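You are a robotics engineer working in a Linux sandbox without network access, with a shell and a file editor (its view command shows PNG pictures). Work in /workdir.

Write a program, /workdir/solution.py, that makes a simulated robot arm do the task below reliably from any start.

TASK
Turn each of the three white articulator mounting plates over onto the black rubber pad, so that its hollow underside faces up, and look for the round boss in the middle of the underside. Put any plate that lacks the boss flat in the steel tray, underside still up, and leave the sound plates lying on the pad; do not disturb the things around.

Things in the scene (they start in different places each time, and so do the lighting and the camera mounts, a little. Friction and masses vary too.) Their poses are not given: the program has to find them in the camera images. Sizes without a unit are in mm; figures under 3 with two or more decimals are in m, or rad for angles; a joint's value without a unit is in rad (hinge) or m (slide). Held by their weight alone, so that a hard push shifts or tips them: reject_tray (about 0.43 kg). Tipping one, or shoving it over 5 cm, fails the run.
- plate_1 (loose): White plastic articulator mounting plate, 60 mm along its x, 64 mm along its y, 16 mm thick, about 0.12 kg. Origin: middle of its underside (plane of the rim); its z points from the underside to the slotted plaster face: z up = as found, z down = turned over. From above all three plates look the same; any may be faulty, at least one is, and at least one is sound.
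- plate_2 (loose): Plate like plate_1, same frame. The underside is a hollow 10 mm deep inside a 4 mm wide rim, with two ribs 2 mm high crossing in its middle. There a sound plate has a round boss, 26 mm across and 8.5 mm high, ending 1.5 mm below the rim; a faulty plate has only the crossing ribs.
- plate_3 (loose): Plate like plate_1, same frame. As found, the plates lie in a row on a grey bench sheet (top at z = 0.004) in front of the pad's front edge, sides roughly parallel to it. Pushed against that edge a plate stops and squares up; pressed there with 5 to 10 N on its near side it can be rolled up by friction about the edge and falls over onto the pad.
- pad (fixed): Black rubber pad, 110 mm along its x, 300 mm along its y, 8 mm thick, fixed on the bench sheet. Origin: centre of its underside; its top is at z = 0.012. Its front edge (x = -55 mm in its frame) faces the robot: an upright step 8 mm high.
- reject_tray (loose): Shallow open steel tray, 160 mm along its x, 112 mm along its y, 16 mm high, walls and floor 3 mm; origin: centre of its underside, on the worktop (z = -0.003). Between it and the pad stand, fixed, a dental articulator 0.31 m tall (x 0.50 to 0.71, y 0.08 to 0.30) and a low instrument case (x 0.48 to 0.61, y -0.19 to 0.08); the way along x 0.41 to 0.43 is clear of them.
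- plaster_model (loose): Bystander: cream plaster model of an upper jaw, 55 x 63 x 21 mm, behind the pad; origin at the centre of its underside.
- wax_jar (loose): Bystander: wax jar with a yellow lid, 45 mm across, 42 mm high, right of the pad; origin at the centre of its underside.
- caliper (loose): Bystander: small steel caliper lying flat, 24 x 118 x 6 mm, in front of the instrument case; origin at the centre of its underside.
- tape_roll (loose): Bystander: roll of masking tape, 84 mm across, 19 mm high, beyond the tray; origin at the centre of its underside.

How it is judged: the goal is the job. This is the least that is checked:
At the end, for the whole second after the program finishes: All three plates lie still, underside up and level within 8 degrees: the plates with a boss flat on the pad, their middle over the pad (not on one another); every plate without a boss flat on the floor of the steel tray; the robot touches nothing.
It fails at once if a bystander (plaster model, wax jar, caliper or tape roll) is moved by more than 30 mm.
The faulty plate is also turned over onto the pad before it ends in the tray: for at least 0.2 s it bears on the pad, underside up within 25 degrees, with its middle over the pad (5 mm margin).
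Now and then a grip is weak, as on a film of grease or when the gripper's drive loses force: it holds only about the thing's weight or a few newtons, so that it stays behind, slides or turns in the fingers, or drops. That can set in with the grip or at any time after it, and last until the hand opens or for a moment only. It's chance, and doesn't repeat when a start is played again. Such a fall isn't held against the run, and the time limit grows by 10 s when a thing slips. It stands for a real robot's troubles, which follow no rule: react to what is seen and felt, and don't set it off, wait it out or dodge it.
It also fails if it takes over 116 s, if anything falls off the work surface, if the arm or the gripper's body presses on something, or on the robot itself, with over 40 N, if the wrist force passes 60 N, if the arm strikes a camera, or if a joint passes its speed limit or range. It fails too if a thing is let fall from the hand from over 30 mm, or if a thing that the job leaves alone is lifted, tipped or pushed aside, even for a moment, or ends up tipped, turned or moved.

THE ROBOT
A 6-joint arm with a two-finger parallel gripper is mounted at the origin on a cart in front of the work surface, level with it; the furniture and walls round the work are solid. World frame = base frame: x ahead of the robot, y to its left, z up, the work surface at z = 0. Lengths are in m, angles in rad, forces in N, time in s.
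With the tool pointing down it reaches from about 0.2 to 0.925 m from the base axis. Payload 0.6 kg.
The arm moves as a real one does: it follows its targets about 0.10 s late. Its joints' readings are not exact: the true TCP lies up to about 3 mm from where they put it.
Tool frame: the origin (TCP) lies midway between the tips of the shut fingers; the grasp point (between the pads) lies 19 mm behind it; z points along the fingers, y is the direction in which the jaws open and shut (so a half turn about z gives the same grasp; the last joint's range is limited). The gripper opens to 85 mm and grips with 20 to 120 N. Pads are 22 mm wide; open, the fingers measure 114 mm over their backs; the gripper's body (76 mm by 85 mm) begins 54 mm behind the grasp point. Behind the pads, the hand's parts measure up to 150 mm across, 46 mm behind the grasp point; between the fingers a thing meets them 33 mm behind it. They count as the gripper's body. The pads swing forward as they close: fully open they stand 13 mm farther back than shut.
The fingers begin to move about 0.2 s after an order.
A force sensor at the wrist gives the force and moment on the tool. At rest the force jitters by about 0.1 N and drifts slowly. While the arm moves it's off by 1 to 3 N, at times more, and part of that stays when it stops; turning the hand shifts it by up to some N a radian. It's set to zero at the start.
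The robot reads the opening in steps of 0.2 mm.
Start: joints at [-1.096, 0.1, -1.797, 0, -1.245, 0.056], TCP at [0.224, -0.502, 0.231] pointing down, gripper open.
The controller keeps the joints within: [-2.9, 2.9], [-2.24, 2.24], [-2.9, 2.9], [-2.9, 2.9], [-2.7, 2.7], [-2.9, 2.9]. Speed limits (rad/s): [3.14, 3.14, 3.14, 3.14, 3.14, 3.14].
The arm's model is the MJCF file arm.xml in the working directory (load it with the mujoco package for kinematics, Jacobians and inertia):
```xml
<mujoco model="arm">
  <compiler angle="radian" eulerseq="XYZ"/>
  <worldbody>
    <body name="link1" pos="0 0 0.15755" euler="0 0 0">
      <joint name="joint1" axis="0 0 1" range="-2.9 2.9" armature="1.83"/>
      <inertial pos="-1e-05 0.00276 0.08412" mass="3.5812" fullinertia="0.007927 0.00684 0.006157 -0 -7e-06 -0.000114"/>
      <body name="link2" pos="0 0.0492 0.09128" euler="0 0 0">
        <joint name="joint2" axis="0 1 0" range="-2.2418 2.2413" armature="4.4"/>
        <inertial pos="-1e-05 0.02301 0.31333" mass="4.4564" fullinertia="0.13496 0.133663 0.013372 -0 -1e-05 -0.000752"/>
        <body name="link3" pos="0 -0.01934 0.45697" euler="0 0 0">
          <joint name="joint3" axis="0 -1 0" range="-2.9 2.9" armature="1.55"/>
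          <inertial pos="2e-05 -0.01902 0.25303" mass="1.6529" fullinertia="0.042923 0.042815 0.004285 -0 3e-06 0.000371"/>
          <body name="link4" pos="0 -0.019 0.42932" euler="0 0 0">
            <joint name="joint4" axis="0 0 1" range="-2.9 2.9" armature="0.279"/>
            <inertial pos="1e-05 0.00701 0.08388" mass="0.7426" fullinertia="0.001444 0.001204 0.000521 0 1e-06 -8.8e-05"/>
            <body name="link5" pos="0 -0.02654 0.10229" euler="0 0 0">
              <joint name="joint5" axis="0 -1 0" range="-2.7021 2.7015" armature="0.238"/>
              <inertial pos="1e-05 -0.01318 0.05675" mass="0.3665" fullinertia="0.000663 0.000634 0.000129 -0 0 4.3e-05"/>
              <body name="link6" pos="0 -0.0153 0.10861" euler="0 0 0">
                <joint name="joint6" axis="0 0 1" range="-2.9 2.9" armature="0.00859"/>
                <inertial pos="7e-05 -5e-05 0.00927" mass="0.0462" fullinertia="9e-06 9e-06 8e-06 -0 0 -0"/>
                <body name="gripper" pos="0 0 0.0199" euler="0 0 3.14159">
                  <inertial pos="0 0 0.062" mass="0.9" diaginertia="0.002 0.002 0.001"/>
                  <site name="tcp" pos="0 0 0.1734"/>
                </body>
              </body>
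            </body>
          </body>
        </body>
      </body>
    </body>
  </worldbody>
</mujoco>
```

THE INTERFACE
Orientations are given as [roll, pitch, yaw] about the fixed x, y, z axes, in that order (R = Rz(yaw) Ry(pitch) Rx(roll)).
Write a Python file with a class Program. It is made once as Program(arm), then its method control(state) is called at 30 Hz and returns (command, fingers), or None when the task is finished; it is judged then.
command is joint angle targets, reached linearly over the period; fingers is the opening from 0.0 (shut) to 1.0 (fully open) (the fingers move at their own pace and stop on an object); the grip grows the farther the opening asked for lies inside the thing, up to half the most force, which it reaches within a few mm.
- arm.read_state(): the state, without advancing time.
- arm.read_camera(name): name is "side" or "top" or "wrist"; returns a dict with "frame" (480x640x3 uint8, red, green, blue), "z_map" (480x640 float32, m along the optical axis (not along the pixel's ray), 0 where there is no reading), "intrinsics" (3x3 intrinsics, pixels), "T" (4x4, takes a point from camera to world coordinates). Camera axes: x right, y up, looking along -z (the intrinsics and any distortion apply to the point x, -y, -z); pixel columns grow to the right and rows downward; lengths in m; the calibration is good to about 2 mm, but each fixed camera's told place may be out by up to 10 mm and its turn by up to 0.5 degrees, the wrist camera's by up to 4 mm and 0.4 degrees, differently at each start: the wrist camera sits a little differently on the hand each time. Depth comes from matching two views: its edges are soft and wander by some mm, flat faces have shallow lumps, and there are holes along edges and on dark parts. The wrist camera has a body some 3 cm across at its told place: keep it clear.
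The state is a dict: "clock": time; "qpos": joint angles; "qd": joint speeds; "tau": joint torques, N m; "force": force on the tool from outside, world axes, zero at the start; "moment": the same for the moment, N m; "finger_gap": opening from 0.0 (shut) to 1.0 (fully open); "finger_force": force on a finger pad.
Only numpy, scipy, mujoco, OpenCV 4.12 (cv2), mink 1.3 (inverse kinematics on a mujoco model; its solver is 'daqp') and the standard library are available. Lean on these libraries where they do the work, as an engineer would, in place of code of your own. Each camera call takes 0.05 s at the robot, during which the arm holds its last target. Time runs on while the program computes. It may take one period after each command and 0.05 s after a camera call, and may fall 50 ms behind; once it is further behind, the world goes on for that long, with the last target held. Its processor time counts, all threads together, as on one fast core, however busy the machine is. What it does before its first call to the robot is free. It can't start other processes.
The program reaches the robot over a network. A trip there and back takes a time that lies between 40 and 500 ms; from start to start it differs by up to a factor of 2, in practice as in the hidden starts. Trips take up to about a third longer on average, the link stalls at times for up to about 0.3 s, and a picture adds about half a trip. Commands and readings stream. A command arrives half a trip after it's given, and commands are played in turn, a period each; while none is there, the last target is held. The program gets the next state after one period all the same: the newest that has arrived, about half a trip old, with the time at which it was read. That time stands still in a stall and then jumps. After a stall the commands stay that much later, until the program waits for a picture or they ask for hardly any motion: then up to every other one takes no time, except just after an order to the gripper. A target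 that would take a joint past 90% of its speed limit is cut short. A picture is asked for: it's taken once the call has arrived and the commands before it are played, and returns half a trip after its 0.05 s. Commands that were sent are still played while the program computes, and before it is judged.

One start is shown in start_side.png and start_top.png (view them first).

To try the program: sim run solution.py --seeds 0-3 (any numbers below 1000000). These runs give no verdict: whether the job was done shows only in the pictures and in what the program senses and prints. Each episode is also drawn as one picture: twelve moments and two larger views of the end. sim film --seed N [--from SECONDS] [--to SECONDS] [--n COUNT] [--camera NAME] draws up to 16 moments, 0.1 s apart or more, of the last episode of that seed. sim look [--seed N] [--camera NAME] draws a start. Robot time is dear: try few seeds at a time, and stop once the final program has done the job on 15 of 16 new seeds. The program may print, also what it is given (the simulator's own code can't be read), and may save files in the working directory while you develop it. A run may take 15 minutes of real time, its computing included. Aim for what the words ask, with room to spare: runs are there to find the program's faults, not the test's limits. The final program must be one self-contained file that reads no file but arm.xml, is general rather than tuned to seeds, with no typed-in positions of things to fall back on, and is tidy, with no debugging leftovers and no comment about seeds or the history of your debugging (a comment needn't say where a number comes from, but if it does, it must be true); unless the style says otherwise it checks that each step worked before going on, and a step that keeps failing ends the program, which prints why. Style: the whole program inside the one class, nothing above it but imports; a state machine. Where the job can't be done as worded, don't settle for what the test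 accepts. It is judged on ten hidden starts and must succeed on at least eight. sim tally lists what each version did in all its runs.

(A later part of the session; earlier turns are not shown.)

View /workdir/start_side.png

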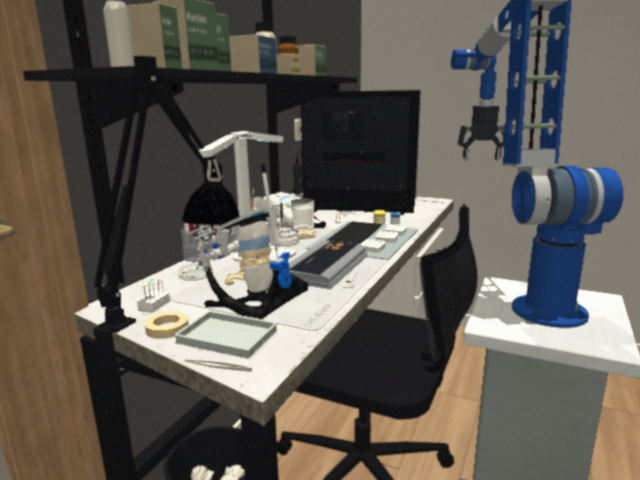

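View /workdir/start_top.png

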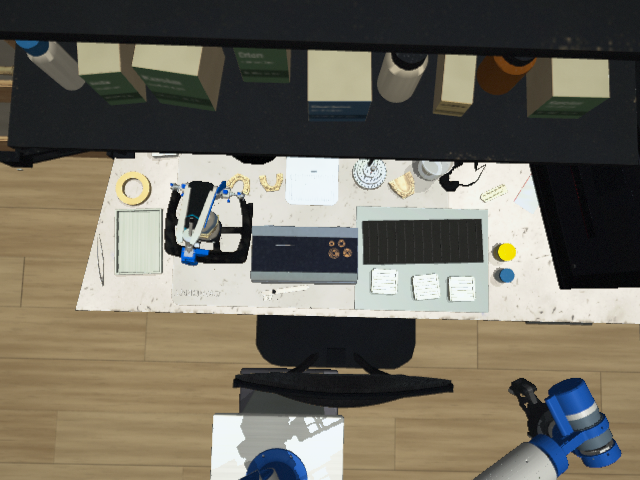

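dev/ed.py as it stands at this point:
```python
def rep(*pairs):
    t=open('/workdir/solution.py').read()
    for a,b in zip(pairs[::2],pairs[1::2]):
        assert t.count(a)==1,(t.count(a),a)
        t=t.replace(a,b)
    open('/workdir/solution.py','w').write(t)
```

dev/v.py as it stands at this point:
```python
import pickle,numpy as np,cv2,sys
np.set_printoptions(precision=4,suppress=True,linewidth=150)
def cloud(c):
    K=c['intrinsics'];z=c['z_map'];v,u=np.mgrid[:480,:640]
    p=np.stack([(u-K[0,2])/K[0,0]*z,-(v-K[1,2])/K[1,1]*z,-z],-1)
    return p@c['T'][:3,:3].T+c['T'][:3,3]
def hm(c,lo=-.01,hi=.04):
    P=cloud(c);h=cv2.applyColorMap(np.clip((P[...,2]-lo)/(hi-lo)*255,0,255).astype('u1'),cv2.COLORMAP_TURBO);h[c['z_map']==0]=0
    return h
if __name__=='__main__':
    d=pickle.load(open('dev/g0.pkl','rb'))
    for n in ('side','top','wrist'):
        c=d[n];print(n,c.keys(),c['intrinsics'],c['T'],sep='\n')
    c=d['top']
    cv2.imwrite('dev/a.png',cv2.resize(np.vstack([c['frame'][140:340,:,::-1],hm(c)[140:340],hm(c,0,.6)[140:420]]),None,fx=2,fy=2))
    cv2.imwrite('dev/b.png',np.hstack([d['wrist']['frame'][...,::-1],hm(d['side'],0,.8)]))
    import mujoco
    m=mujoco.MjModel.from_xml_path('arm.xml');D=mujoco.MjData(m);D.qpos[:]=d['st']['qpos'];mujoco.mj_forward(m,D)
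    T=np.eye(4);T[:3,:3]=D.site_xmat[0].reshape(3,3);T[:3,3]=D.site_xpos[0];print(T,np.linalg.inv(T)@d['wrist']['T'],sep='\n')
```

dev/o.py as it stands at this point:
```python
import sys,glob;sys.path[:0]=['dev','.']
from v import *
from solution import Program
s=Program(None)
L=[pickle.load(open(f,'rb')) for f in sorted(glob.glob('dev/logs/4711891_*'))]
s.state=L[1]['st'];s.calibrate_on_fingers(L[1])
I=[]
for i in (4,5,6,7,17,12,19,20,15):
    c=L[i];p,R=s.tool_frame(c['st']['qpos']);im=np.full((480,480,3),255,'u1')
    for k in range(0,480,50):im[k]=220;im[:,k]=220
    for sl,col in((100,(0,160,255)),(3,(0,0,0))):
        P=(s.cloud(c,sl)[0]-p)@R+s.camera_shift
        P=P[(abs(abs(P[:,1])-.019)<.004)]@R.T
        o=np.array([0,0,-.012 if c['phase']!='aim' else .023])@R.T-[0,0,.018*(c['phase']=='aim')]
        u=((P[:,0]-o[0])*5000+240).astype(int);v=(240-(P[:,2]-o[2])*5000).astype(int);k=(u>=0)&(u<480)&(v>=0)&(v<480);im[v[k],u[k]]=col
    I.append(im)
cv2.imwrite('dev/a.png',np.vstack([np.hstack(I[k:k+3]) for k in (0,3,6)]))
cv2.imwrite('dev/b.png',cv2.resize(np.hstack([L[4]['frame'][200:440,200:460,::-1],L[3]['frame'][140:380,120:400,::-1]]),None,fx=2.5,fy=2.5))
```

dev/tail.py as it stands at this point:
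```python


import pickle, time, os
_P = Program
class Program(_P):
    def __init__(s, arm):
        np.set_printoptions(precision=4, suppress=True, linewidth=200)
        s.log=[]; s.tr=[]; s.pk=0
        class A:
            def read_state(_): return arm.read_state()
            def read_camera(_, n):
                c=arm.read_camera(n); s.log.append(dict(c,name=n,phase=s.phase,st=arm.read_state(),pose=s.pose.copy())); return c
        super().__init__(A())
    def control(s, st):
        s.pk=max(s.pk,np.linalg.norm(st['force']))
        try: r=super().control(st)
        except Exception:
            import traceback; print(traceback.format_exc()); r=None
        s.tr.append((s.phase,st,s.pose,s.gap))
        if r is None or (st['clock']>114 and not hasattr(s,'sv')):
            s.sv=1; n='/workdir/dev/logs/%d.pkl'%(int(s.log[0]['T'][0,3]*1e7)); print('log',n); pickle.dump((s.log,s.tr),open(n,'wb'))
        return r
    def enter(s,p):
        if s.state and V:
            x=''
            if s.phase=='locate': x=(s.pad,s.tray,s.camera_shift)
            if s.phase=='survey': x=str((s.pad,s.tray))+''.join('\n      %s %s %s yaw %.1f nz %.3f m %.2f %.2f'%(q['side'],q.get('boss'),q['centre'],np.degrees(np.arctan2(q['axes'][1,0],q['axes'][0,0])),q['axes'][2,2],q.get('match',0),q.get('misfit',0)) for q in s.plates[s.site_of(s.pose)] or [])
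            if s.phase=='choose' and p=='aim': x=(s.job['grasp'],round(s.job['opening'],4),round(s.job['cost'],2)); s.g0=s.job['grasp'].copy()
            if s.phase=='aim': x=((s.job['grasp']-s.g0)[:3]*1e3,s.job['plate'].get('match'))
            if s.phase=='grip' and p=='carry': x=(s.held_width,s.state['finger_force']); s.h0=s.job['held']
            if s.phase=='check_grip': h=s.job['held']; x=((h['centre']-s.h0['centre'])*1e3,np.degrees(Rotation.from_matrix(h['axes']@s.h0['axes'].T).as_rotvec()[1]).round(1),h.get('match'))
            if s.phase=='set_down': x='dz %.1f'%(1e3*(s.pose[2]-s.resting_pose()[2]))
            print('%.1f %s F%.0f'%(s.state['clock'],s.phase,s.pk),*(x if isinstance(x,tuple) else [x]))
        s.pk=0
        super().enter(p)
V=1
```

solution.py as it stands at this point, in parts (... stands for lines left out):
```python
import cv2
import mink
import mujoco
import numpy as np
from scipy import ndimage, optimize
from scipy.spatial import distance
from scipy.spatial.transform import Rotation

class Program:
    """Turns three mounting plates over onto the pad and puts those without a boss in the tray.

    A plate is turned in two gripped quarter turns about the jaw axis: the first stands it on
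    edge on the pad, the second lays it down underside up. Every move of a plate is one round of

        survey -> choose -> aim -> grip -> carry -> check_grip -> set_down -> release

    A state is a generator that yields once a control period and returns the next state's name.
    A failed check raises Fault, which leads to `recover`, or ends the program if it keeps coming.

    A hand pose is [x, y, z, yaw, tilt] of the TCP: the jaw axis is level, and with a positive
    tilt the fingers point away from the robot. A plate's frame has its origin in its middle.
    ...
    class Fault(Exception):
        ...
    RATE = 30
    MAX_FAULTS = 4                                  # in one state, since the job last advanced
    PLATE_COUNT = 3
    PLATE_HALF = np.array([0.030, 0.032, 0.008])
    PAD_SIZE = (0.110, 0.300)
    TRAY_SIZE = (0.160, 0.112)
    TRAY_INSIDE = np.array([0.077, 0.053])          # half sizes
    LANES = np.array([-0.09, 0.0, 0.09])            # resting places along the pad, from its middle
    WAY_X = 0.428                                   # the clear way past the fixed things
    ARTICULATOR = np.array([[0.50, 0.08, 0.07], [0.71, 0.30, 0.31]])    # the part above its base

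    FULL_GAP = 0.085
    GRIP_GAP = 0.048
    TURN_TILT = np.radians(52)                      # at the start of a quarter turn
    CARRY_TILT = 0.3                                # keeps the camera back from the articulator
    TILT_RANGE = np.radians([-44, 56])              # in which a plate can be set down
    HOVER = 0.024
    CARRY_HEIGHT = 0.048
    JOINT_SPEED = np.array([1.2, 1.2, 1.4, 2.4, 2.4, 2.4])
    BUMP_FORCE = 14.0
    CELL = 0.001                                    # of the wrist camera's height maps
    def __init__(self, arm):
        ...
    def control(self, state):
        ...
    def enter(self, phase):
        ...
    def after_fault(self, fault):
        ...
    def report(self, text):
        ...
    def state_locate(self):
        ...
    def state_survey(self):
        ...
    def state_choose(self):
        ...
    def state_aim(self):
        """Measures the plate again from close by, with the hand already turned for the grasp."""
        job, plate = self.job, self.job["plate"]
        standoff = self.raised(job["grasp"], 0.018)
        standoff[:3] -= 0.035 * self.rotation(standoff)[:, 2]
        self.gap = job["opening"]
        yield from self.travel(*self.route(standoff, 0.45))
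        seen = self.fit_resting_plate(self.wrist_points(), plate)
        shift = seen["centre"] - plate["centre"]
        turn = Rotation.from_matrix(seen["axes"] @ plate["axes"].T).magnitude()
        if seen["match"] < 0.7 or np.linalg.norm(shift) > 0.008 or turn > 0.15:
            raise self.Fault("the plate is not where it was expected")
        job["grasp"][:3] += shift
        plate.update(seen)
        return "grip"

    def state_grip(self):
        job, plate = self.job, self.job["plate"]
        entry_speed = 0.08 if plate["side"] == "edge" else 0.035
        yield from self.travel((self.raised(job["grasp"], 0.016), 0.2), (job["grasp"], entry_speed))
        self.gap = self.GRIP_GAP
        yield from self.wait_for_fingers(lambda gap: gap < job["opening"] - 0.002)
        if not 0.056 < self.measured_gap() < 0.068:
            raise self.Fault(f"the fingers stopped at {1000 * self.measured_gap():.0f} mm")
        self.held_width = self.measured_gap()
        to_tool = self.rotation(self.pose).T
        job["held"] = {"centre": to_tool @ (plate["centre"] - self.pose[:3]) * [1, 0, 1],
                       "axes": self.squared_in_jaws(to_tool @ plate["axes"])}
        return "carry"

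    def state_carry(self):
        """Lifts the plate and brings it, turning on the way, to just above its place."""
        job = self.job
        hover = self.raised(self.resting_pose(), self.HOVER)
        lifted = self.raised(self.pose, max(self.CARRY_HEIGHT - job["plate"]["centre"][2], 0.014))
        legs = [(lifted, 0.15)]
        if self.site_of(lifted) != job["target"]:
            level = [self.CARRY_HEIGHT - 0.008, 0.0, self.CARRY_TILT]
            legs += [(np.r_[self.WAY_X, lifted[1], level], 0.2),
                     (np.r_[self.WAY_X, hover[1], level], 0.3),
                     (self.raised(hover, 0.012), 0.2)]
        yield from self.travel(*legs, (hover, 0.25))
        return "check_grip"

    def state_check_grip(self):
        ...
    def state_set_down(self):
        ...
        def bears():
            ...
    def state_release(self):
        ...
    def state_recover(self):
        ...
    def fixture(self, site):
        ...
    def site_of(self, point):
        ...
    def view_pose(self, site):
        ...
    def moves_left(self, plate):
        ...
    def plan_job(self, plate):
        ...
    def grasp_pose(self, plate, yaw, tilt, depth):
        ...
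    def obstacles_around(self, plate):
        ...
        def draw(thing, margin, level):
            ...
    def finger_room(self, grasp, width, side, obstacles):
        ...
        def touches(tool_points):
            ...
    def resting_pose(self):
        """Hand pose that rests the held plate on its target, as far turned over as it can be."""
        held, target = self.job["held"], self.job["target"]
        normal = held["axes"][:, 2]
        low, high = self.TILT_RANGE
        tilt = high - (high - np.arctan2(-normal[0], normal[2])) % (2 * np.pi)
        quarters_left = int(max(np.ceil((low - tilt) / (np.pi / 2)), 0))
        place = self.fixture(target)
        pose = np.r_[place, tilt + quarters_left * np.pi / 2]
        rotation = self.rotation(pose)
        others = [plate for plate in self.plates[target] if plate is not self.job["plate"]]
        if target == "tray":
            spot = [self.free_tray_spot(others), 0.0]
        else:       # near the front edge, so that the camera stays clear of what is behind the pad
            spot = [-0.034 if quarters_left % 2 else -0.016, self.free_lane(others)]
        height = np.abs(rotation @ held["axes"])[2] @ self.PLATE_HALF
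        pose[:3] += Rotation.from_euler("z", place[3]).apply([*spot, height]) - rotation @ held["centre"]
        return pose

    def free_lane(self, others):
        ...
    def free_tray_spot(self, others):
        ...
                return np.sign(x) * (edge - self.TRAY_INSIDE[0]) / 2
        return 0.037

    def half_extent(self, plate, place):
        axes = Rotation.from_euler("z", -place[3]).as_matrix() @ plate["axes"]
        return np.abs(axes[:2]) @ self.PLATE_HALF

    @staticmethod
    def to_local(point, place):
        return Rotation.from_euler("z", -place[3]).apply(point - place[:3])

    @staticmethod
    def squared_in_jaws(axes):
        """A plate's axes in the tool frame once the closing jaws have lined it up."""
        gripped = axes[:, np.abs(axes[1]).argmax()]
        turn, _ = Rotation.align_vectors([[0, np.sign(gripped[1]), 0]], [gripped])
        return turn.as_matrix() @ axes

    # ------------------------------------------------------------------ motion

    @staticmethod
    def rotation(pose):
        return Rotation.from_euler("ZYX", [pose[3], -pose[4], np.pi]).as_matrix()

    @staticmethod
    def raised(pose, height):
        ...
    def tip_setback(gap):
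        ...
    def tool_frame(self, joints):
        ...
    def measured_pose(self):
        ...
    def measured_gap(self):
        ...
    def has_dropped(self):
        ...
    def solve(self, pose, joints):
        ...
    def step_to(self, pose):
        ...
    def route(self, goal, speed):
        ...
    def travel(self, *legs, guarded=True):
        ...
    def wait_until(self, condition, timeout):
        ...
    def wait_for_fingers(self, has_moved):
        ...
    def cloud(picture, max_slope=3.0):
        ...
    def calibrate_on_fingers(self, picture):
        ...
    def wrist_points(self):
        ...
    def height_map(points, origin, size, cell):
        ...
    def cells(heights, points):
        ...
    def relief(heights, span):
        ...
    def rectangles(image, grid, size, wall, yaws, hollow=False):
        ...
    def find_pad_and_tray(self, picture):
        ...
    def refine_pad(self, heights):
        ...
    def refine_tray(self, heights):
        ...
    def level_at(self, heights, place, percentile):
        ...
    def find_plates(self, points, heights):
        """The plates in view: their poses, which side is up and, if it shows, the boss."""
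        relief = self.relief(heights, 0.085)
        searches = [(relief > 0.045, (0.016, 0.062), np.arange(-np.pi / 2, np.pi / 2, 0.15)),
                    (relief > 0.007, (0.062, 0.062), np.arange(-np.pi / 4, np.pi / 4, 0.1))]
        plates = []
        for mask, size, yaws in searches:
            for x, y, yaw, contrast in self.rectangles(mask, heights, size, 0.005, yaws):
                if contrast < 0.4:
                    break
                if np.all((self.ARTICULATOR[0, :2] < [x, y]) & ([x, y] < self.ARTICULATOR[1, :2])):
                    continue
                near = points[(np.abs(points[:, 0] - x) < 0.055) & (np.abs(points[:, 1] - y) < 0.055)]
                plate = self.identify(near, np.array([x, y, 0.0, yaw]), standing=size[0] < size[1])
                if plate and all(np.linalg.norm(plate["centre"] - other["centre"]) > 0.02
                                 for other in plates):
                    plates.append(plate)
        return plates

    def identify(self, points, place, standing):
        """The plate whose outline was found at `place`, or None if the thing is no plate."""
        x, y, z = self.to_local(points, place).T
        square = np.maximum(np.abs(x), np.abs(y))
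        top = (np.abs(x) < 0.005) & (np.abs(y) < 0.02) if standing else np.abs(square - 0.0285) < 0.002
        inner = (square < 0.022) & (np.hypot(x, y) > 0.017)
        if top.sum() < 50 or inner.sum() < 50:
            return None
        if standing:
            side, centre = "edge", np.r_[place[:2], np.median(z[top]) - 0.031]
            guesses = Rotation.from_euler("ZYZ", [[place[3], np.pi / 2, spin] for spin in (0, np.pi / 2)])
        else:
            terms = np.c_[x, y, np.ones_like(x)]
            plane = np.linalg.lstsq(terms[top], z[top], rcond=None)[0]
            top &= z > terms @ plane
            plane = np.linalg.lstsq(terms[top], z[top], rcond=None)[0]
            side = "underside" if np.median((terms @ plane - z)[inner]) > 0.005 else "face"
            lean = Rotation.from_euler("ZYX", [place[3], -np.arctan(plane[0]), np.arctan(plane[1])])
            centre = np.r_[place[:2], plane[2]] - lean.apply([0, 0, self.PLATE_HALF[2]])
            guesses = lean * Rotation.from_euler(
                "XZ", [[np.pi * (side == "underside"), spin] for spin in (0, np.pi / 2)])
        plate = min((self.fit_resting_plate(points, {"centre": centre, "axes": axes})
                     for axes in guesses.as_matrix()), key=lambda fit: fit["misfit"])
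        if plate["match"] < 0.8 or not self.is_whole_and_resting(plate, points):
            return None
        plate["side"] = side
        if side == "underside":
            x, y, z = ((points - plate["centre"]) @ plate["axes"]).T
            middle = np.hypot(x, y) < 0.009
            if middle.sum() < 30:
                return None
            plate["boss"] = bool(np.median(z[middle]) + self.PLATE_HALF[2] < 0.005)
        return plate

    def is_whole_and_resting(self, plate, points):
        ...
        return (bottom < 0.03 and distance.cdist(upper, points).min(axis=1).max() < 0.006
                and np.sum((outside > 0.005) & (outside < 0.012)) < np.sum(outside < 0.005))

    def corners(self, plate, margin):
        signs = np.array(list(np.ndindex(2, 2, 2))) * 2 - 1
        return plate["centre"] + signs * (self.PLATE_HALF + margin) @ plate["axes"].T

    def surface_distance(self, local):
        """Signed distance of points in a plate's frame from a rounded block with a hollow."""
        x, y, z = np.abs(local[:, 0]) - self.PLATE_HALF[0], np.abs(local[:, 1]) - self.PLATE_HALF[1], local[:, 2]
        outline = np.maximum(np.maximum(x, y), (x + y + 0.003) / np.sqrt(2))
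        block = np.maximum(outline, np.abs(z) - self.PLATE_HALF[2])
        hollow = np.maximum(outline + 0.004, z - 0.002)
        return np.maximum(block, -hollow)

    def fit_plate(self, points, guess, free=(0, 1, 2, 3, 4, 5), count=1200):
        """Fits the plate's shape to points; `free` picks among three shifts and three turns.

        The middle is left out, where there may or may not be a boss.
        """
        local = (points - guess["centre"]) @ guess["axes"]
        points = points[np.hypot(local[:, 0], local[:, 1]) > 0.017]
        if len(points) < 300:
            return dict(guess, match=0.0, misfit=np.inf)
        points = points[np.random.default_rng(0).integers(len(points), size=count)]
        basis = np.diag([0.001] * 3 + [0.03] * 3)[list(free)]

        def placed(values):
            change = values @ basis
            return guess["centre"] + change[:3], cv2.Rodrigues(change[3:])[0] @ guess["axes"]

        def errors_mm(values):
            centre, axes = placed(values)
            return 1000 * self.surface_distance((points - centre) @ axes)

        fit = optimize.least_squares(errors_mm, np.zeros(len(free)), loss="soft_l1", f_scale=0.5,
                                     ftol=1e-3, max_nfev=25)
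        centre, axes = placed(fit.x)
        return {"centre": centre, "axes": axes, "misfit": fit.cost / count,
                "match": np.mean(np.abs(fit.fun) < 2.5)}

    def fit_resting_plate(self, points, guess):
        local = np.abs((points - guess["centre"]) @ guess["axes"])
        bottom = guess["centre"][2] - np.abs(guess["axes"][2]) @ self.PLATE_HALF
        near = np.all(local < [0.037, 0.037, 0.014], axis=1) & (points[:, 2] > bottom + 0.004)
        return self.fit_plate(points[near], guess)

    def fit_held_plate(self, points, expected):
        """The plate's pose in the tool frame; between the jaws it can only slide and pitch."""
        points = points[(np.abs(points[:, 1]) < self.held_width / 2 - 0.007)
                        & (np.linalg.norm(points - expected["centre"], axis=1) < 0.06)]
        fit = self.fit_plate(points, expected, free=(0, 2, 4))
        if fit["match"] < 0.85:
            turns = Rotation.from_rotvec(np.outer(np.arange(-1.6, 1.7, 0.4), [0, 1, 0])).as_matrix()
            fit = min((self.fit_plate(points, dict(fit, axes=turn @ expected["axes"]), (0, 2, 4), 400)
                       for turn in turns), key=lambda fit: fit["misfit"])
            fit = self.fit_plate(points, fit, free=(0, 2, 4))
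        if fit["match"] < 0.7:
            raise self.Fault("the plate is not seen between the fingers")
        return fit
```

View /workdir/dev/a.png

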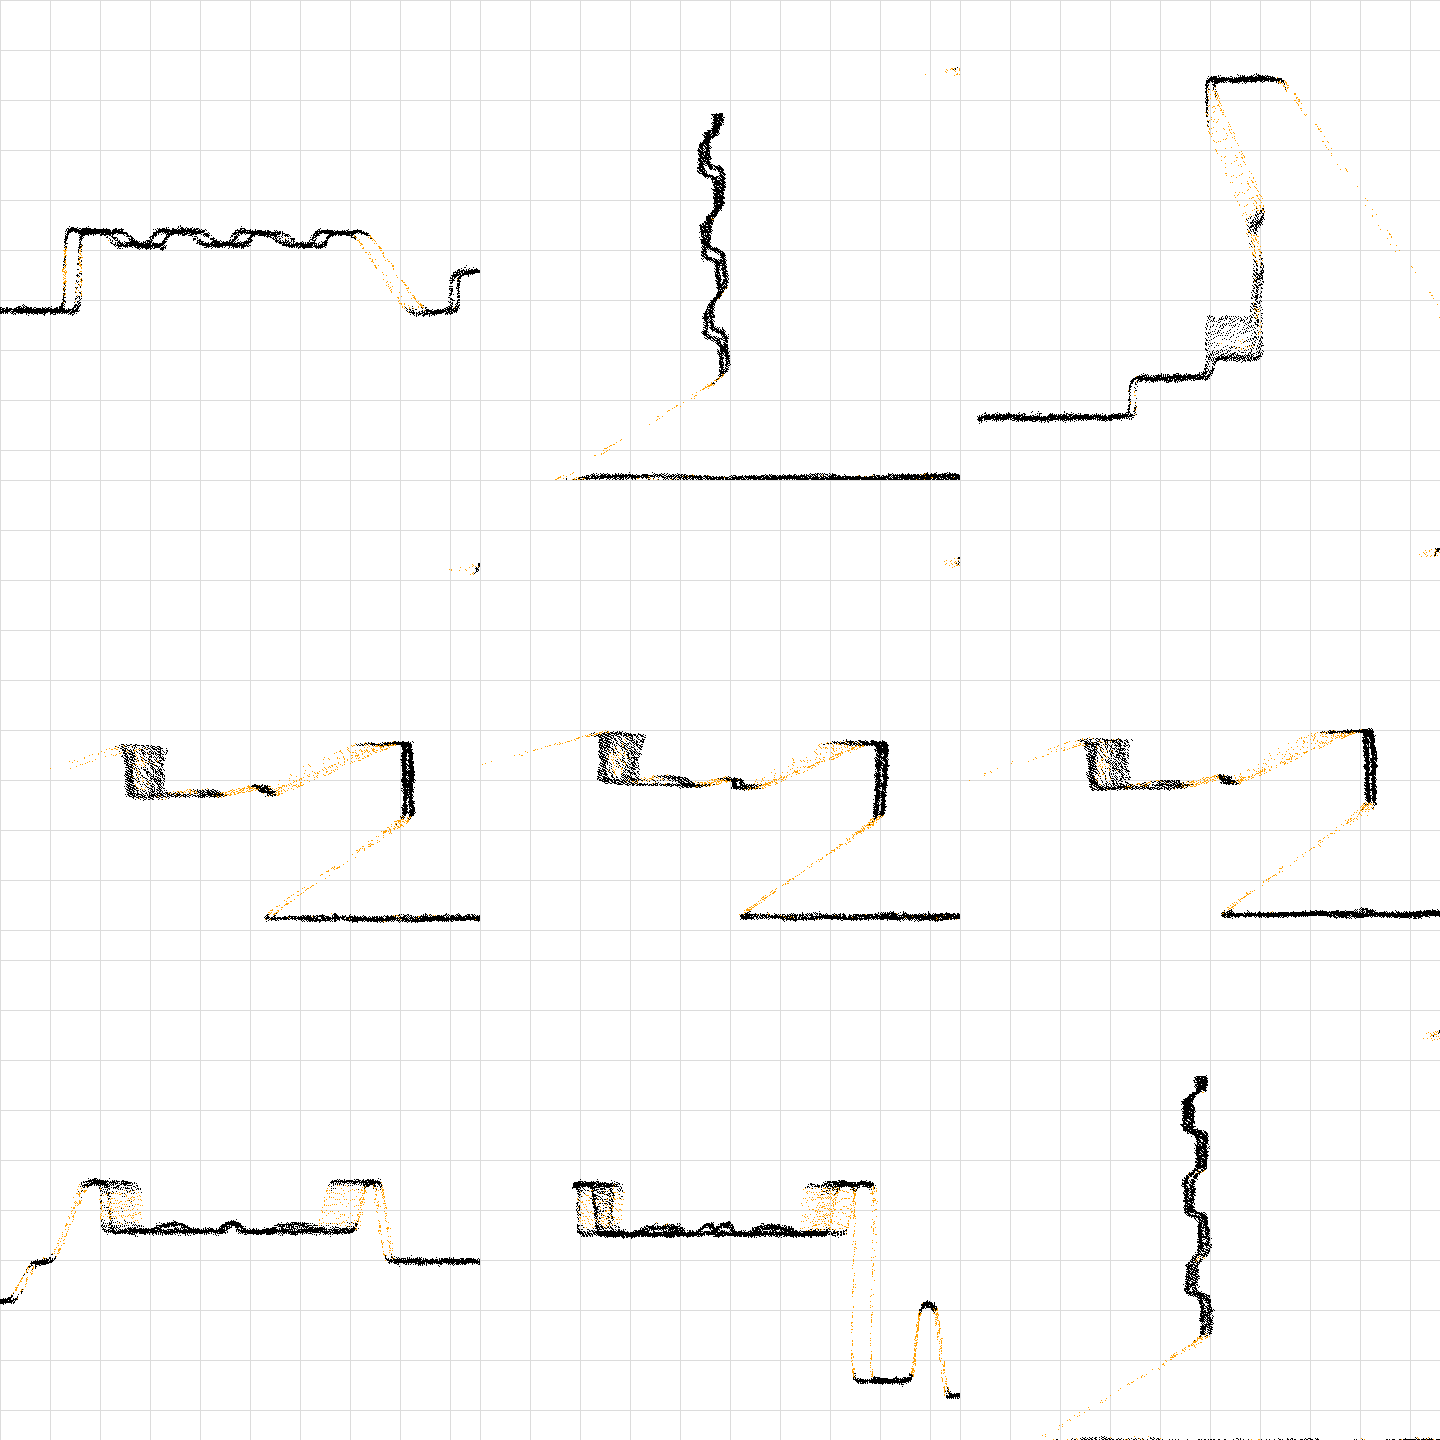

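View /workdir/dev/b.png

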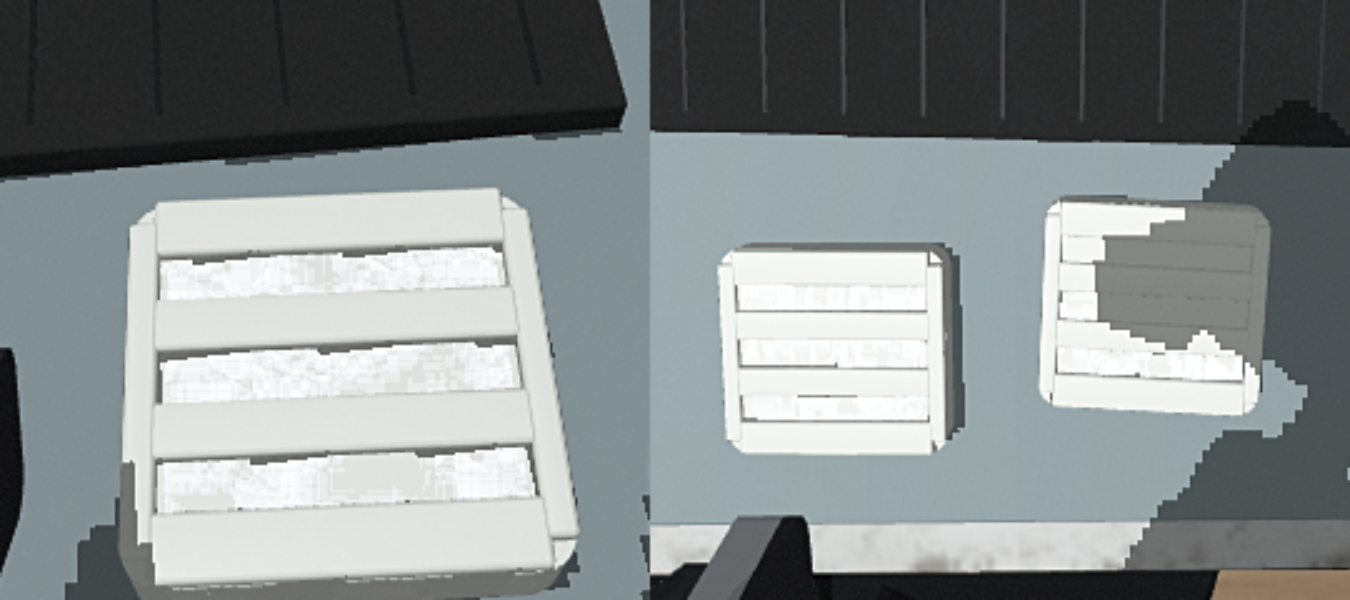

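```bash
cd /workdir; PYTHONPATH=dev python - <<'E'
from ed import rep
t=open('solution.py').read()
a=t.index('    def surface_distance');b=t.index('    def fit_plate(')
c=t.index('        if fit["match"] < 0.85:');d=t.index('        if fit["match"] < 0.7:')
rep(t[a:b],'''    def surface_distance(self, local):
        """Signed distance of points in a plate's frame from its rim, corner posts and slots."""
        x, y, z = np.abs(local[:, 0]), np.abs(local[:, 1]), local[:, 2]
        half_x, half_y, half_z = self.PLATE_HALF
        outline = np.maximum(np.maximum(x - half_x, y - half_y), (x + y - 0.0585) / np.sqrt(2))
        block = np.maximum(outline, np.abs(z) - half_z)
        posts = np.hypot(x - 0.023, y - 0.025) - 0.006
        hollow = np.maximum(np.maximum(outline + 0.004, -posts), z - 0.002)
        slots = np.maximum(np.maximum(np.abs(np.abs(x - 0.008) - 0.008) - 0.004, y - 0.027), 0.005 - z)
        return np.maximum(block, -np.minimum(hollow, slots))

''',t[c:d],'''        if fit["misfit"] > 0.15:
            turns = Rotation.from_rotvec(np.outer(np.arange(-1.6, 1.7, 0.4), [0, 1, 0])).as_matrix()
            guesses = [dict(fit, axes=turn @ expected["axes"]) for turn in turns]
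            fit = best_of(guesses + [fit], 300)
            slide = 0.008 * np.cross([0, 1, 0], fit["axes"][:, 2])      # the slots repeat
            fit = best_of([dict(fit, centre=fit["centre"] + n * slide) for n in range(-2, 3)], 1200)
''','''        fit = self.fit_plate(points, expected, free=(0, 2, 4))
''','''
        def best_of(guesses, count):
            return min((self.fit_plate(points, guess, (0, 2, 4), count) for guess in guesses),
                       key=lambda fit: fit["misfit"])

        fit = best_of([expected], 1200)
''','count=1200):','count=3000):',
'''        turn = Rotation.from_matrix(seen["axes"] @ plate["axes"].T).magnitude()
        if seen["match"] < 0.7 or np.linalg.norm(shift) > 0.008 or turn > 0.15:
''','''        turn = Rotation.from_matrix(seen["axes"] @ plate["axes"].T).as_rotvec()
        if seen["match"] < 0.85 or np.linalg.norm(shift) > 0.008 or np.linalg.norm(turn) > 0.15:
''','''        job["grasp"][:3] += shift
''','''        job["grasp"][:3] += shift + np.cross([0, 0, turn[2]], job["grasp"][:3] - plate["centre"])
        job["grasp"][3] += turn[2]
''','''        self.gap = self.GRIP_GAP
''','''        for _ in range(7):      # ease the pads on before squeezing
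            self.gap += (0.060 - job["opening"]) / 7
            yield
        self.gap = self.GRIP_GAP
''')
E
cat > dev/o.py <<'E'
import sys,glob,time;sys.path[:0]=['dev','.']
from v import *
from solution import *
class A:
    def read_camera(_,n):return c
    def read_state(_):return c['st']
s=Program(A())
L=[pickle.load(open(f,'rb')) for f in sorted(glob.glob('dev/logs/4711891_*'))]
s.state=L[1]['st'];s.calibrate_on_fingers(L[1]);rng=np.random.default_rng(0)
for c in L[2:]:
    s.held_width=.062 if c['phase']=='check_grip' else None
    t=time.time();P=s.wrist_points();print(c['phase'])
    if c['phase']!='check_grip':
        H=s.height_map(P,c['pose'][:2]-[.17,.25],(.38,.5),.001)
        for q in sorted(s.find_plates(P,H),key=lambda q:q['centre'][1]):print('      %s %s %s yaw %.1f nz %.3f m %.2f %.2f'%(q['side'],q.get('boss'),q['centre'],np.degrees(np.arctan2(-q['axes'][0,1],q['axes'][1,1])),q['axes'][2,2],q.get('match',0),q.get('misfit',0)),round(time.time()-t,2))
    else:
        p,R=s.tool_frame(c['st']['qpos']);P=(P[P[:,2]>.029]-p)@R
        ax=R.T@Rotation.from_euler('ZY',[c['pose'][3],np.pi/2 if c['pose'][2]>.05 else np.pi]).as_matrix()
        for k in range(4):
            f=s.fit_held_plate(P,dict(centre=np.array([0,0,-.012])+rng.normal(0,.005,3)*[1,0,1]*(k>0),axes=Rotation.from_euler('y',(k>0)*rng.uniform(-1.2,1.2)).as_matrix()@ax))
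            print('     ',f['centre'],np.degrees(Rotation.from_matrix(f['axes']@ax.T).as_rotvec()[1]).round(1),round(f['match'],2),round(f['misfit'],2))
E
python dev/o.py
```

```text
survey
survey
      face None [ 0.4785 -0.4387  0.0102] yaw -5.1 nz 1.000 m 1.00 0.12 0.29
      face None [ 0.4814 -0.3434  0.0105] yaw -3.7 nz 1.000 m 1.00 0.11 0.29
      face None [ 0.4688 -0.252   0.0107] yaw -0.6 nz 1.000 m 1.00 0.12 0.29
      face None [ 0.5119 -0.1545  0.0262] yaw 90.7 nz 1.000 m 0.89 0.36 0.29
aim
      face None [ 0.4782 -0.4391  0.0105] yaw -4.3 nz 1.000 m 1.00 0.06 0.17
check_grip
      [ 0.0001  0.     -0.0043] 1.1 0.98 0.15
      [ 0.0011  0.     -0.0141] -178.6 0.98 0.13
      [ 0.0016  0.     -0.0135] -178.7 0.98 0.12
      [-0.0067  0.     -0.0079] 1.3 1.0 0.06
aim
check_grip
      [ 0.0107  0.     -0.0039] 0.8 1.0 0.06
      [ 0.0107  0.     -0.0039] 0.9 1.0 0.07
      [ 0.0107  0.     -0.0038] 0.8 1.0 0.06
      [ 0.0107  0.     -0.0039] 0.8 1.0 0.06
survey
      underside False [ 0.5667 -0.4368  0.0185] yaw 179.1 nz -1.000 m 1.00 0.17 0.23
      face None [ 0.481  -0.346   0.0105] yaw -3.7 nz 1.000 m 1.00 0.12 0.23
      face None [ 0.4689 -0.2516  0.0107] yaw -1.5 nz 1.000 m 1.00 0.12 0.23
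      face None [ 0.5123 -0.1545  0.0264] yaw 90.5 nz 0.999 m 0.90 0.36 0.23
aim
      face None [ 0.4694 -0.2526  0.0101] yaw -0.7 nz 1.000 m 1.00 0.07 0.22
      face None [ 0.5116 -0.1531  0.025 ] yaw 91.7 nz 1.000 m 0.90 0.36 0.22
check_grip
      [-0.0073  0.     -0.0089] 1.2 1.0 0.05
      [-0.0003  0.     -0.005 ] 0.9 0.99 0.13
      [-0.0003  0.     -0.005 ] 1.0 0.99 0.13
      [-0.0073  0.     -0.0089] 1.2 1.0 0.05
aim
      edge None [ 0.5546 -0.2562  0.04  ] yaw -1.7 nz -0.010 m 1.00 0.07 0.22
check_grip
      [ 0.0099  0.     -0.0057] 1.6 1.0 0.07
      [ 0.0099  0.     -0.0056] 1.6 1.0 0.07
      [ 0.0098  0.     -0.0057] 1.5 1.0 0.07
      [ 0.0099  0.     -0.0057] 1.7 1.0 0.07
survey
      underside False [ 0.5665 -0.4367  0.0185] yaw 179.4 nz -1.000 m 1.00 0.17 0.19
      face None [ 0.4813 -0.3443  0.0105] yaw -4.4 nz 1.000 m 1.00 0.12 0.19
      underside True [ 0.5718 -0.2564  0.0191] yaw 179.5 nz -1.000 m 0.99 0.19 0.19
aim
      underside False [ 0.5663 -0.4363  0.018 ] yaw 178.3 nz -1.000 m 1.00 0.09 0.17
      face None [ 0.4812 -0.3445  0.0103] yaw -3.8 nz 1.000 m 1.00 0.06 0.17
      underside True [ 0.572  -0.2564  0.0177] yaw 179.0 nz -1.000 m 0.99 0.12 0.17
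check_grip
      [ 0.0007  0.     -0.0044] 1.0 0.99 0.12
      [ 0.0087  0.     -0.0103] -179.2 1.0 0.07
      [-0.0064  0.     -0.0084] 1.1 1.0 0.05
      [-0.0064  0.     -0.0084] 1.0 1.0 0.05
aim
      underside False [ 0.5664 -0.4367  0.0185] yaw 179.1 nz -1.000 m 1.00 0.08 0.23
      edge None [ 0.5515 -0.3465  0.0401] yaw -1.6 nz -0.004 m 1.00 0.07 0.23
      underside True [ 0.5718 -0.2568  0.0181] yaw 178.9 nz -1.000 m 1.00 0.10 0.23
check_grip
      [ 0.0088  0.     -0.0043] -2.7 1.0 0.06
      [ 0.0087  0.     -0.0044] -2.7 1.0 0.06
      [ 0.0087  0.     -0.0044] -2.6 1.0 0.08
      [ 0.0088  0.     -0.0044] -2.7 1.0 0.06
survey
      underside False [ 0.5668 -0.4369  0.0185] yaw 178.5 nz -1.000 m 0.99 0.16 0.19
      underside True [ 0.5679 -0.3464  0.0187] yaw 178.5 nz -1.000 m 1.00 0.15 0.19
      underside True [ 0.5718 -0.2558  0.019 ] yaw 179.3 nz -1.000 m 0.99 0.18 0.19
aim
      underside False [ 0.5663 -0.4375  0.0187] yaw 179.0 nz -1.000 m 1.00 0.09 0.19
check_grip
      [-0.002   0.     -0.0078] 0.2 1.0 0.19
      [-0.0022  0.     -0.0078] -0.0 1.0 0.19
      [ 0.0032  0.     -0.0116] 10.8 0.95 0.26
      [-0.0019  0.     -0.0128] -10.4 0.95 0.25
survey
      underside False [0.5764 0.3598 0.0065] yaw 173.5 nz -1.000 m 1.00 0.16 0.22
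```

```bash
cd /workdir; PYTHONPATH=dev python - <<'E'
from ed import rep
t=open('solution.py').read()
a=t.index('    def fit_held_plate')
b=t.index('    @staticmethod\n    def squared_in_jaws');c=t.index('    # ------------------------------------------------------------------ motion')
rep(t[a:],'''    def fit_held_plate(self, points, expected):
        """The plate's pose in the tool frame, searched for widely if it is not as expected."""
        points = points[(np.abs(points[:, 1]) < self.held_width / 2 - 0.006)
                        & (np.linalg.norm(points - expected["centre"], axis=1) < 0.06)]
        free = (0, 2, 3, 4, 5)
        fit = self.fit_plate(points, expected, free, 1200)
        if 0.09 < fit["misfit"] < np.inf:
            fits = [self.fit_plate(points, guess, free, 1200)
                    for guess in self.slipped_poses(points, expected)]
            fit = min(fits + [fit], key=lambda fit: fit["misfit"])
        if fit["match"] < 0.8:
            raise self.Fault("the plate is not seen between the fingers")
        return fit

    def slipped_poses(self, points, expected):
        """The few likeliest of the poses into which a plate can slide and pitch between the jaws."""
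        points = points[np.random.default_rng(0).integers(len(points), size=80)]
        toward_camera = np.array([0.002, 0.0, -0.0035])
        centres = expected["centre"] + np.mgrid[-0.024:0.024:17j, 0:1, -0.018:0.03:17j].reshape(3, -1).T
        ranked = []
        for pitch in np.radians(np.arange(-136, 137, 8)):
            axes = Rotation.from_euler("y", pitch).as_matrix() @ expected["axes"]
            local = (points - centres[:, None]).reshape(-1, 3) @ axes
            error = np.minimum(np.abs(self.surface_distance(local)), 0.005)
            error += 0.003 * (self.surface_distance(local + toward_camera @ axes) < -0.001)   # hidden
            error = error.reshape(len(centres), -1).mean(axis=1)
            ranked += [(error[i], {"centre": centres[i], "axes": axes}) for i in np.argsort(error)[:3]]
        return [pose for _, pose in sorted(ranked, key=lambda entry: entry[0])[:5]]
''',t[b:c],'',
'self.squared_in_jaws(to_tool @ plate["axes"])','to_tool @ plate["axes"]',
'''        rotation = self.rotation(pose)
        others = ''','''        gripped = self.rotation([0, 0, 0, 0, pose[4]]) @ held["axes"][:, np.abs(held["axes"][1]).argmax()]
        pose[3] += np.arctan(gripped[0] / gripped[1])       # the plate may sit askew in the jaws
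        rotation = self.rotation(pose)
        others = ''',
'''                if np.all((self.ARTICULATOR[0, :2] < [x, y]) & ([x, y] < self.ARTICULATOR[1, :2])):
''','''                if any(low[0] < x < high[0] and low[1] < y < high[1]
                       for low, high in (self.ARTICULATOR, self.CASE)):
''','''
    FULL_GAP =''','''    CASE = np.array([[0.48, -0.19], [0.61, 0.08]])

    FULL_GAP =''',
'if plate["match"] < 0.8 or not','if plate["misfit"] > 0.35 or not')
E
python dev/o.py | grep -A4 check_grip | grep -v -e check -e '^--'; cat solution.py dev/tail.py > dev/t.py; sim run dev/t.py --seeds 9-10
```

```text
      [-0.0068  0.     -0.008 ] 1.3 1.0 0.05
      [-0.0069  0.     -0.0081] 1.2 1.0 0.04
      [-0.0068  0.     -0.0081] 1.2 1.0 0.05
      [-0.0068  0.     -0.0081] 1.3 1.0 0.05
      [ 0.0107  0.     -0.0038] 0.8 1.0 0.06
      [ 0.0107  0.     -0.0038] 0.8 1.0 0.07
      [ 0.0108  0.     -0.0038] 0.8 1.0 0.06
      [ 0.0107  0.     -0.0039] 0.7 1.0 0.06
      [-0.0073  0.     -0.0089] 1.2 1.0 0.05
      [-0.0073  0.     -0.0089] 1.2 1.0 0.04
      [-0.0073  0.     -0.009 ] 1.2 1.0 0.04
      [-0.0073  0.     -0.009 ] 1.2 1.0 0.05
      [ 0.0098  0.     -0.0057] 1.6 1.0 0.07
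      [ 0.0099  0.     -0.0057] 1.6 1.0 0.07
      [ 0.0098  0.     -0.0057] 1.6 1.0 0.09
      [ 0.0099  0.     -0.0057] 1.7 1.0 0.07
      [-0.0064  0.     -0.0084] 1.0 1.0 0.05
      [-0.0064  0.     -0.0085] 1.0 1.0 0.05
      [-0.0064  0.     -0.0084] 1.0 1.0 0.05
      [-0.0063  0.     -0.0083] 1.0 1.0 0.05
      [ 0.0087  0.     -0.0044] -2.6 1.0 0.06
      [ 0.0087  0.     -0.0043] -2.7 1.0 0.06
      [ 0.0087  0.     -0.0043] -2.6 1.0 0.07
      [ 0.0098  0.     -0.003 ] -179.8 0.97 0.22
      [-0.0021  0.     -0.0078] 0.1 1.0 0.14
      [-0.0022  0.     -0.0078] 0.1 1.0 0.14
      [-0.0021  0.     -0.0078] 0.0 1.0 0.14
      [-0.0022  0.     -0.0078] 0.1 1.0 0.14
seed 9: ran (76.41 s, 1.47 s of it while the program computed)
  peaks (forces smoothed over 0.04 s; joint_speed as a share of its limit): {'wrist_N': 10.1, 'joint_speed': 0.75}
  printed:
    0.0 locate F0 [ 0.6   -0.336  0.     0.05 ] [ 0.516  0.364  0.    -0.   ] [-0.0017 -0.0012  0.0042]
    3.5 survey F4 (array([ 0.6  , -0.336,  0.   ,  0.05 ]), array([ 0.504 ,  0.356 , -0.0014,  0.02  ]))
    3.8 choose F2 
    6.0 survey F6 (array([ 0.594, -0.344,  0.011,  0.05 ]), array([ 0.504 ,  0.356 , -0.0014,  0.02  ]))
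          face None [ 0.4855 -0.2574  0.0098] yaw 5.5 nz 1.000 m 1.00 0.10
          face None [ 0.487  -0.3524  0.0102] yaw 8.5 nz 1.000 m 1.00 0.12
          face None [ 0.4934 -0.4417  0.0106] yaw 7.6 nz 1.000 m 1.00 0.11
    6.3 choose F2 [ 0.4991 -0.2561  0.0106  0.0962  0.9076] 0.0741 0.0
    8.0 aim F3 [-0.4077  1.61    0.505 ] 1.0
    9.7 grip F4 0.06203905152224824 65.36026328802109
    11.3 carry F5 
    11.8 check_grip F3 [1.9715 0.     2.0466] 0.9 1.0
    14.0 set_down F4 dz -3.7
    14.8 release F4 
    14.9 choose F2 [ 0.5576 -0.2557  0.027   0.05    0.9076] 0.0841 -300.0
    16.8 aim F5 [ 1.27   -0.1596  2.7769] 0.9983333333333333
    18.2 grip F9 0.06203905152224824 65.57888433337212
    19.7 carry F4 
    20.2 check_grip F3 [2.2106 0.     1.6745] 0.5 1.0
    22.2 set_down F4 dz -3.0
    23.1 release F5 
    23.2 choose F3 
    24.6 survey F5 (array([ 0.594, -0.344,  0.011,  0.05 ]), array([ 0.504 ,  0.356 , -0.0014,  0.02  ]))
          face None [ 0.4933 -0.4412  0.0105] yaw 7.2 nz 1.000 m 0.99 0.14
          face None [ 0.4868 -0.3521  0.0102] yaw 8.1 nz 1.000 m 1.00 0.12
          underside True [ 0.5756 -0.2551  0.0184] yaw 2.9 nz -1.000 m 1.00 0.17
    24.9 choose F2 [ 0.5063 -0.4398  0.0148  0.1264  0.9076] 0.0736 1.4
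    26.4 aim F6 [-0.7334  1.3456  0.2198] 1.0
    28.0 grip F4 0.06133138173302107 64.59071964025497
    29.5 carry F4 
    30.0 check_grip F2 [2.16   0.     2.2757] 0.5 1.0
    32.2 set_down F4 dz -3.5
    33.1 release F4 
    33.2 choose F2 [ 0.5666 -0.4355  0.0272  0.05    0.9076] 0.0842 -300.0
    35.0 aim F4 [ 1.404  -0.5231  2.9248] 0.9953333333333333
    36.4 grip F4 0.06180316159250585 65.518693998456
    37.7 carry F4 
    38.2 check_grip F3 [1.8168 0.     0.8667] 0.8 1.0
    39.9 set_down F4 dz -1.5
    40.8 release F8 
    40.9 choose F3 
    42.5 survey F5 (array([ 0.594, -0.344,  0.011,  0.05 ]), array([ 0.504 ,  0.356 , -0.0014,  0.02  ]))
          underside False [ 0.5851 -0.4354  0.0193] yaw 3.1 nz -1.000 m 1.00 0.14
          face None [ 0.487  -0.3524  0.0101] yaw 8.8 nz 1.000 m 1.00 0.12
          underside True [ 0.5754 -0.2552  0.0183] yaw 1.7 nz -1.000 m 1.00 0.17
    42.7 choose F2 [ 0.5005 -0.3503  0.011   0.1536  0.9076] 0.074 0.0
    44.2 aim F5 [-0.5046  0.3137  0.3129] 1.0
    45.9 grip F4 0.06203905152224824 64.9476107954979
    47.5 carry F4 
    48.0 check_grip F2 [2.4842 0.     2.6248] 0.5 1.0
    50.3 set_down F4 dz -4.1
    51.2 release F3 
    51.2 choose F3 [ 0.5621 -0.3456  0.0265  0.05    0.9076] 0.0821 -300.0
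    53.1 aim F6 [1.5763 0.2263 3.3631] 0.9523333333333334
    54.5 grip F12 0.06180316159250585 65.20667921751738
    55.9 carry F5 
    56.4 check_grip F2 [3.0157 0.     2.1923] 1.1 1.0
    58.4 set_down F4 dz -3.4
    59.3 release F6 
    59.3 choose F2 
    [ 60.0 s] 'survey' failed: the hand met something with 14 N
    60.0 survey F17 (array([ 0.594, -0.344,  0.011,  0.05 ]), array([ 0.504 ,  0.356 , -0.0014,  0.02  ]))
    61.4 recover F6 
    62.8 survey F10 (array([ 0.594, -0.344,  0.011,  0.05 ]), array([ 0.504 ,  0.356 , -0.0014,  0.02  ]))
          underside True [ 0.5757 -0.2552  0.0184] yaw 2.1 nz -1.000 m 0.99 0.18
          underside False [ 0.5853 -0.4356  0.0193] yaw 2.6 nz -1.000 m 1.00 0.16
          underside True [ 0.5807 -0.3456  0.0189] yaw 1.0 nz -1.000 m 1.00 0.16
    63.1 choose F2 [ 0.5898 -0.4356  0.0126  0.0462  0.3   ] 0.0736 110.14
    64.3 aim F4 [-1.2486  0.3473 -0.6695] 1.0
    66.0 grip F17 0.06203905152224824 66.05702430009842
    70.5 carry F7 
    71.1 check_grip F3 [-0.002   0.     -1.0997] 0.1 1.0
    72.2 set_down F4 dz 1.3
    73.2 release F10 
    73.2 choose F2 
    74.5 survey F4 (array([ 0.594, -0.344,  0.011,  0.05 ]), array([ 0.504 ,  0.356 , -0.0014,  0.02  ]))
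          underside False [0.5422 0.3568 0.0068] yaw 0.6 nz -1.000 m 1.00 0.17
    [ 74.8 s] done: 2 sound on the pad, 1 without a boss in the tray
    74.8 choose F2 
    log /workdir/dev/logs/4448381.pkl
seed 10: stopped at 27.82 s: the arm or the gripper's body pressed on something with over 40 N (arm wrist1 on desk_lamp_c6) (27.82 s, 0.78 s of it while the program computed)
  peaks (forces smoothed over 0.04 s; joint_speed as a share of its limit): {'wrist_N': 9.94, 'joint_speed': 0.74}
  printed:
    0.0 locate F0 [ 0.6   -0.344  0.    -0.05 ] [0.5   0.368 0.    0.1  ] [0.0007 0.0028 0.0011]
    3.3 survey F4 (array([ 0.6  , -0.344,  0.   , -0.05 ]), array([ 0.5   ,  0.36  , -0.0015,  0.06  ]))
    3.5 choose F2 
    5.9 survey F6 (array([ 0.6   , -0.348 ,  0.0109, -0.035 ]), array([ 0.5   ,  0.36  , -0.0015,  0.06  ]))
          face None [ 0.4898 -0.4369  0.0105] yaw -5.1 nz 1.000 m 1.00 0.11
          face None [ 0.4902 -0.3395  0.0105] yaw 5.5 nz 1.000 m 1.00 0.13
          face None [ 0.4956 -0.2537  0.0105] yaw 6.9 nz 1.000 m 1.00 0.10
    6.2 choose F2 [ 0.5034 -0.4381  0.0114 -0.0884  0.9076] 0.074 0.0
    7.6 aim F5 [-0.7602  0.3382  0.0673] 1.0
    9.2 grip F4 0.06203905152224824 65.36782532930374
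    10.8 carry F4 
    11.1 check_grip F2 [0.1205 0.     0.7179] 0.7 1.0
    12.6 set_down F3 dz -0.6
    13.5 release F8 
    13.5 choose F2 [ 0.565  -0.4368  0.03   -0.035   0.9076] 0.0842 -300.0
    15.3 aim F3 [1.6882 0.1127 0.0522] 1.0
    16.7 grip F6 0.06180316159250585 65.215002335608
    18.1 carry F4 
    18.5 check_grip F3 [2.4875 0.     1.8374] 0.2 1.0
    20.2 set_down F3 dz -2.5
    21.1 release F8 
    21.1 choose F2 
    22.6 survey F3 (array([ 0.6   , -0.348 ,  0.0109, -0.035 ]), array([ 0.5   ,  0.36  , -0.0015,  0.06  ]))
          underside True [ 0.5818 -0.4366  0.0189] yaw -1.6 nz -1.000 m 0.99 0.15
          face None [ 0.4952 -0.2536  0.0105] yaw 5.9 nz 1.000 m 1.00 0.12
          face None [ 0.49   -0.3391  0.0105] yaw 4.6 nz 1.000 m 1.00 0.14
    22.9 choose F2 [ 0.508  -0.251   0.0149  0.1031  0.9076] 0.0715 4.4
    24.3 aim F5 [ 0.4866  0.4447 -0.1605] 1.0
    25.9 grip F5 0.06133138173302107 64.45322826504707
    27.6 carry F4 
seed 9 drawn, picture: /workdir/pics/film_7_9.png
seed 10 drawn, picture: /workdir/pics/film_7_10.png
2 run
```

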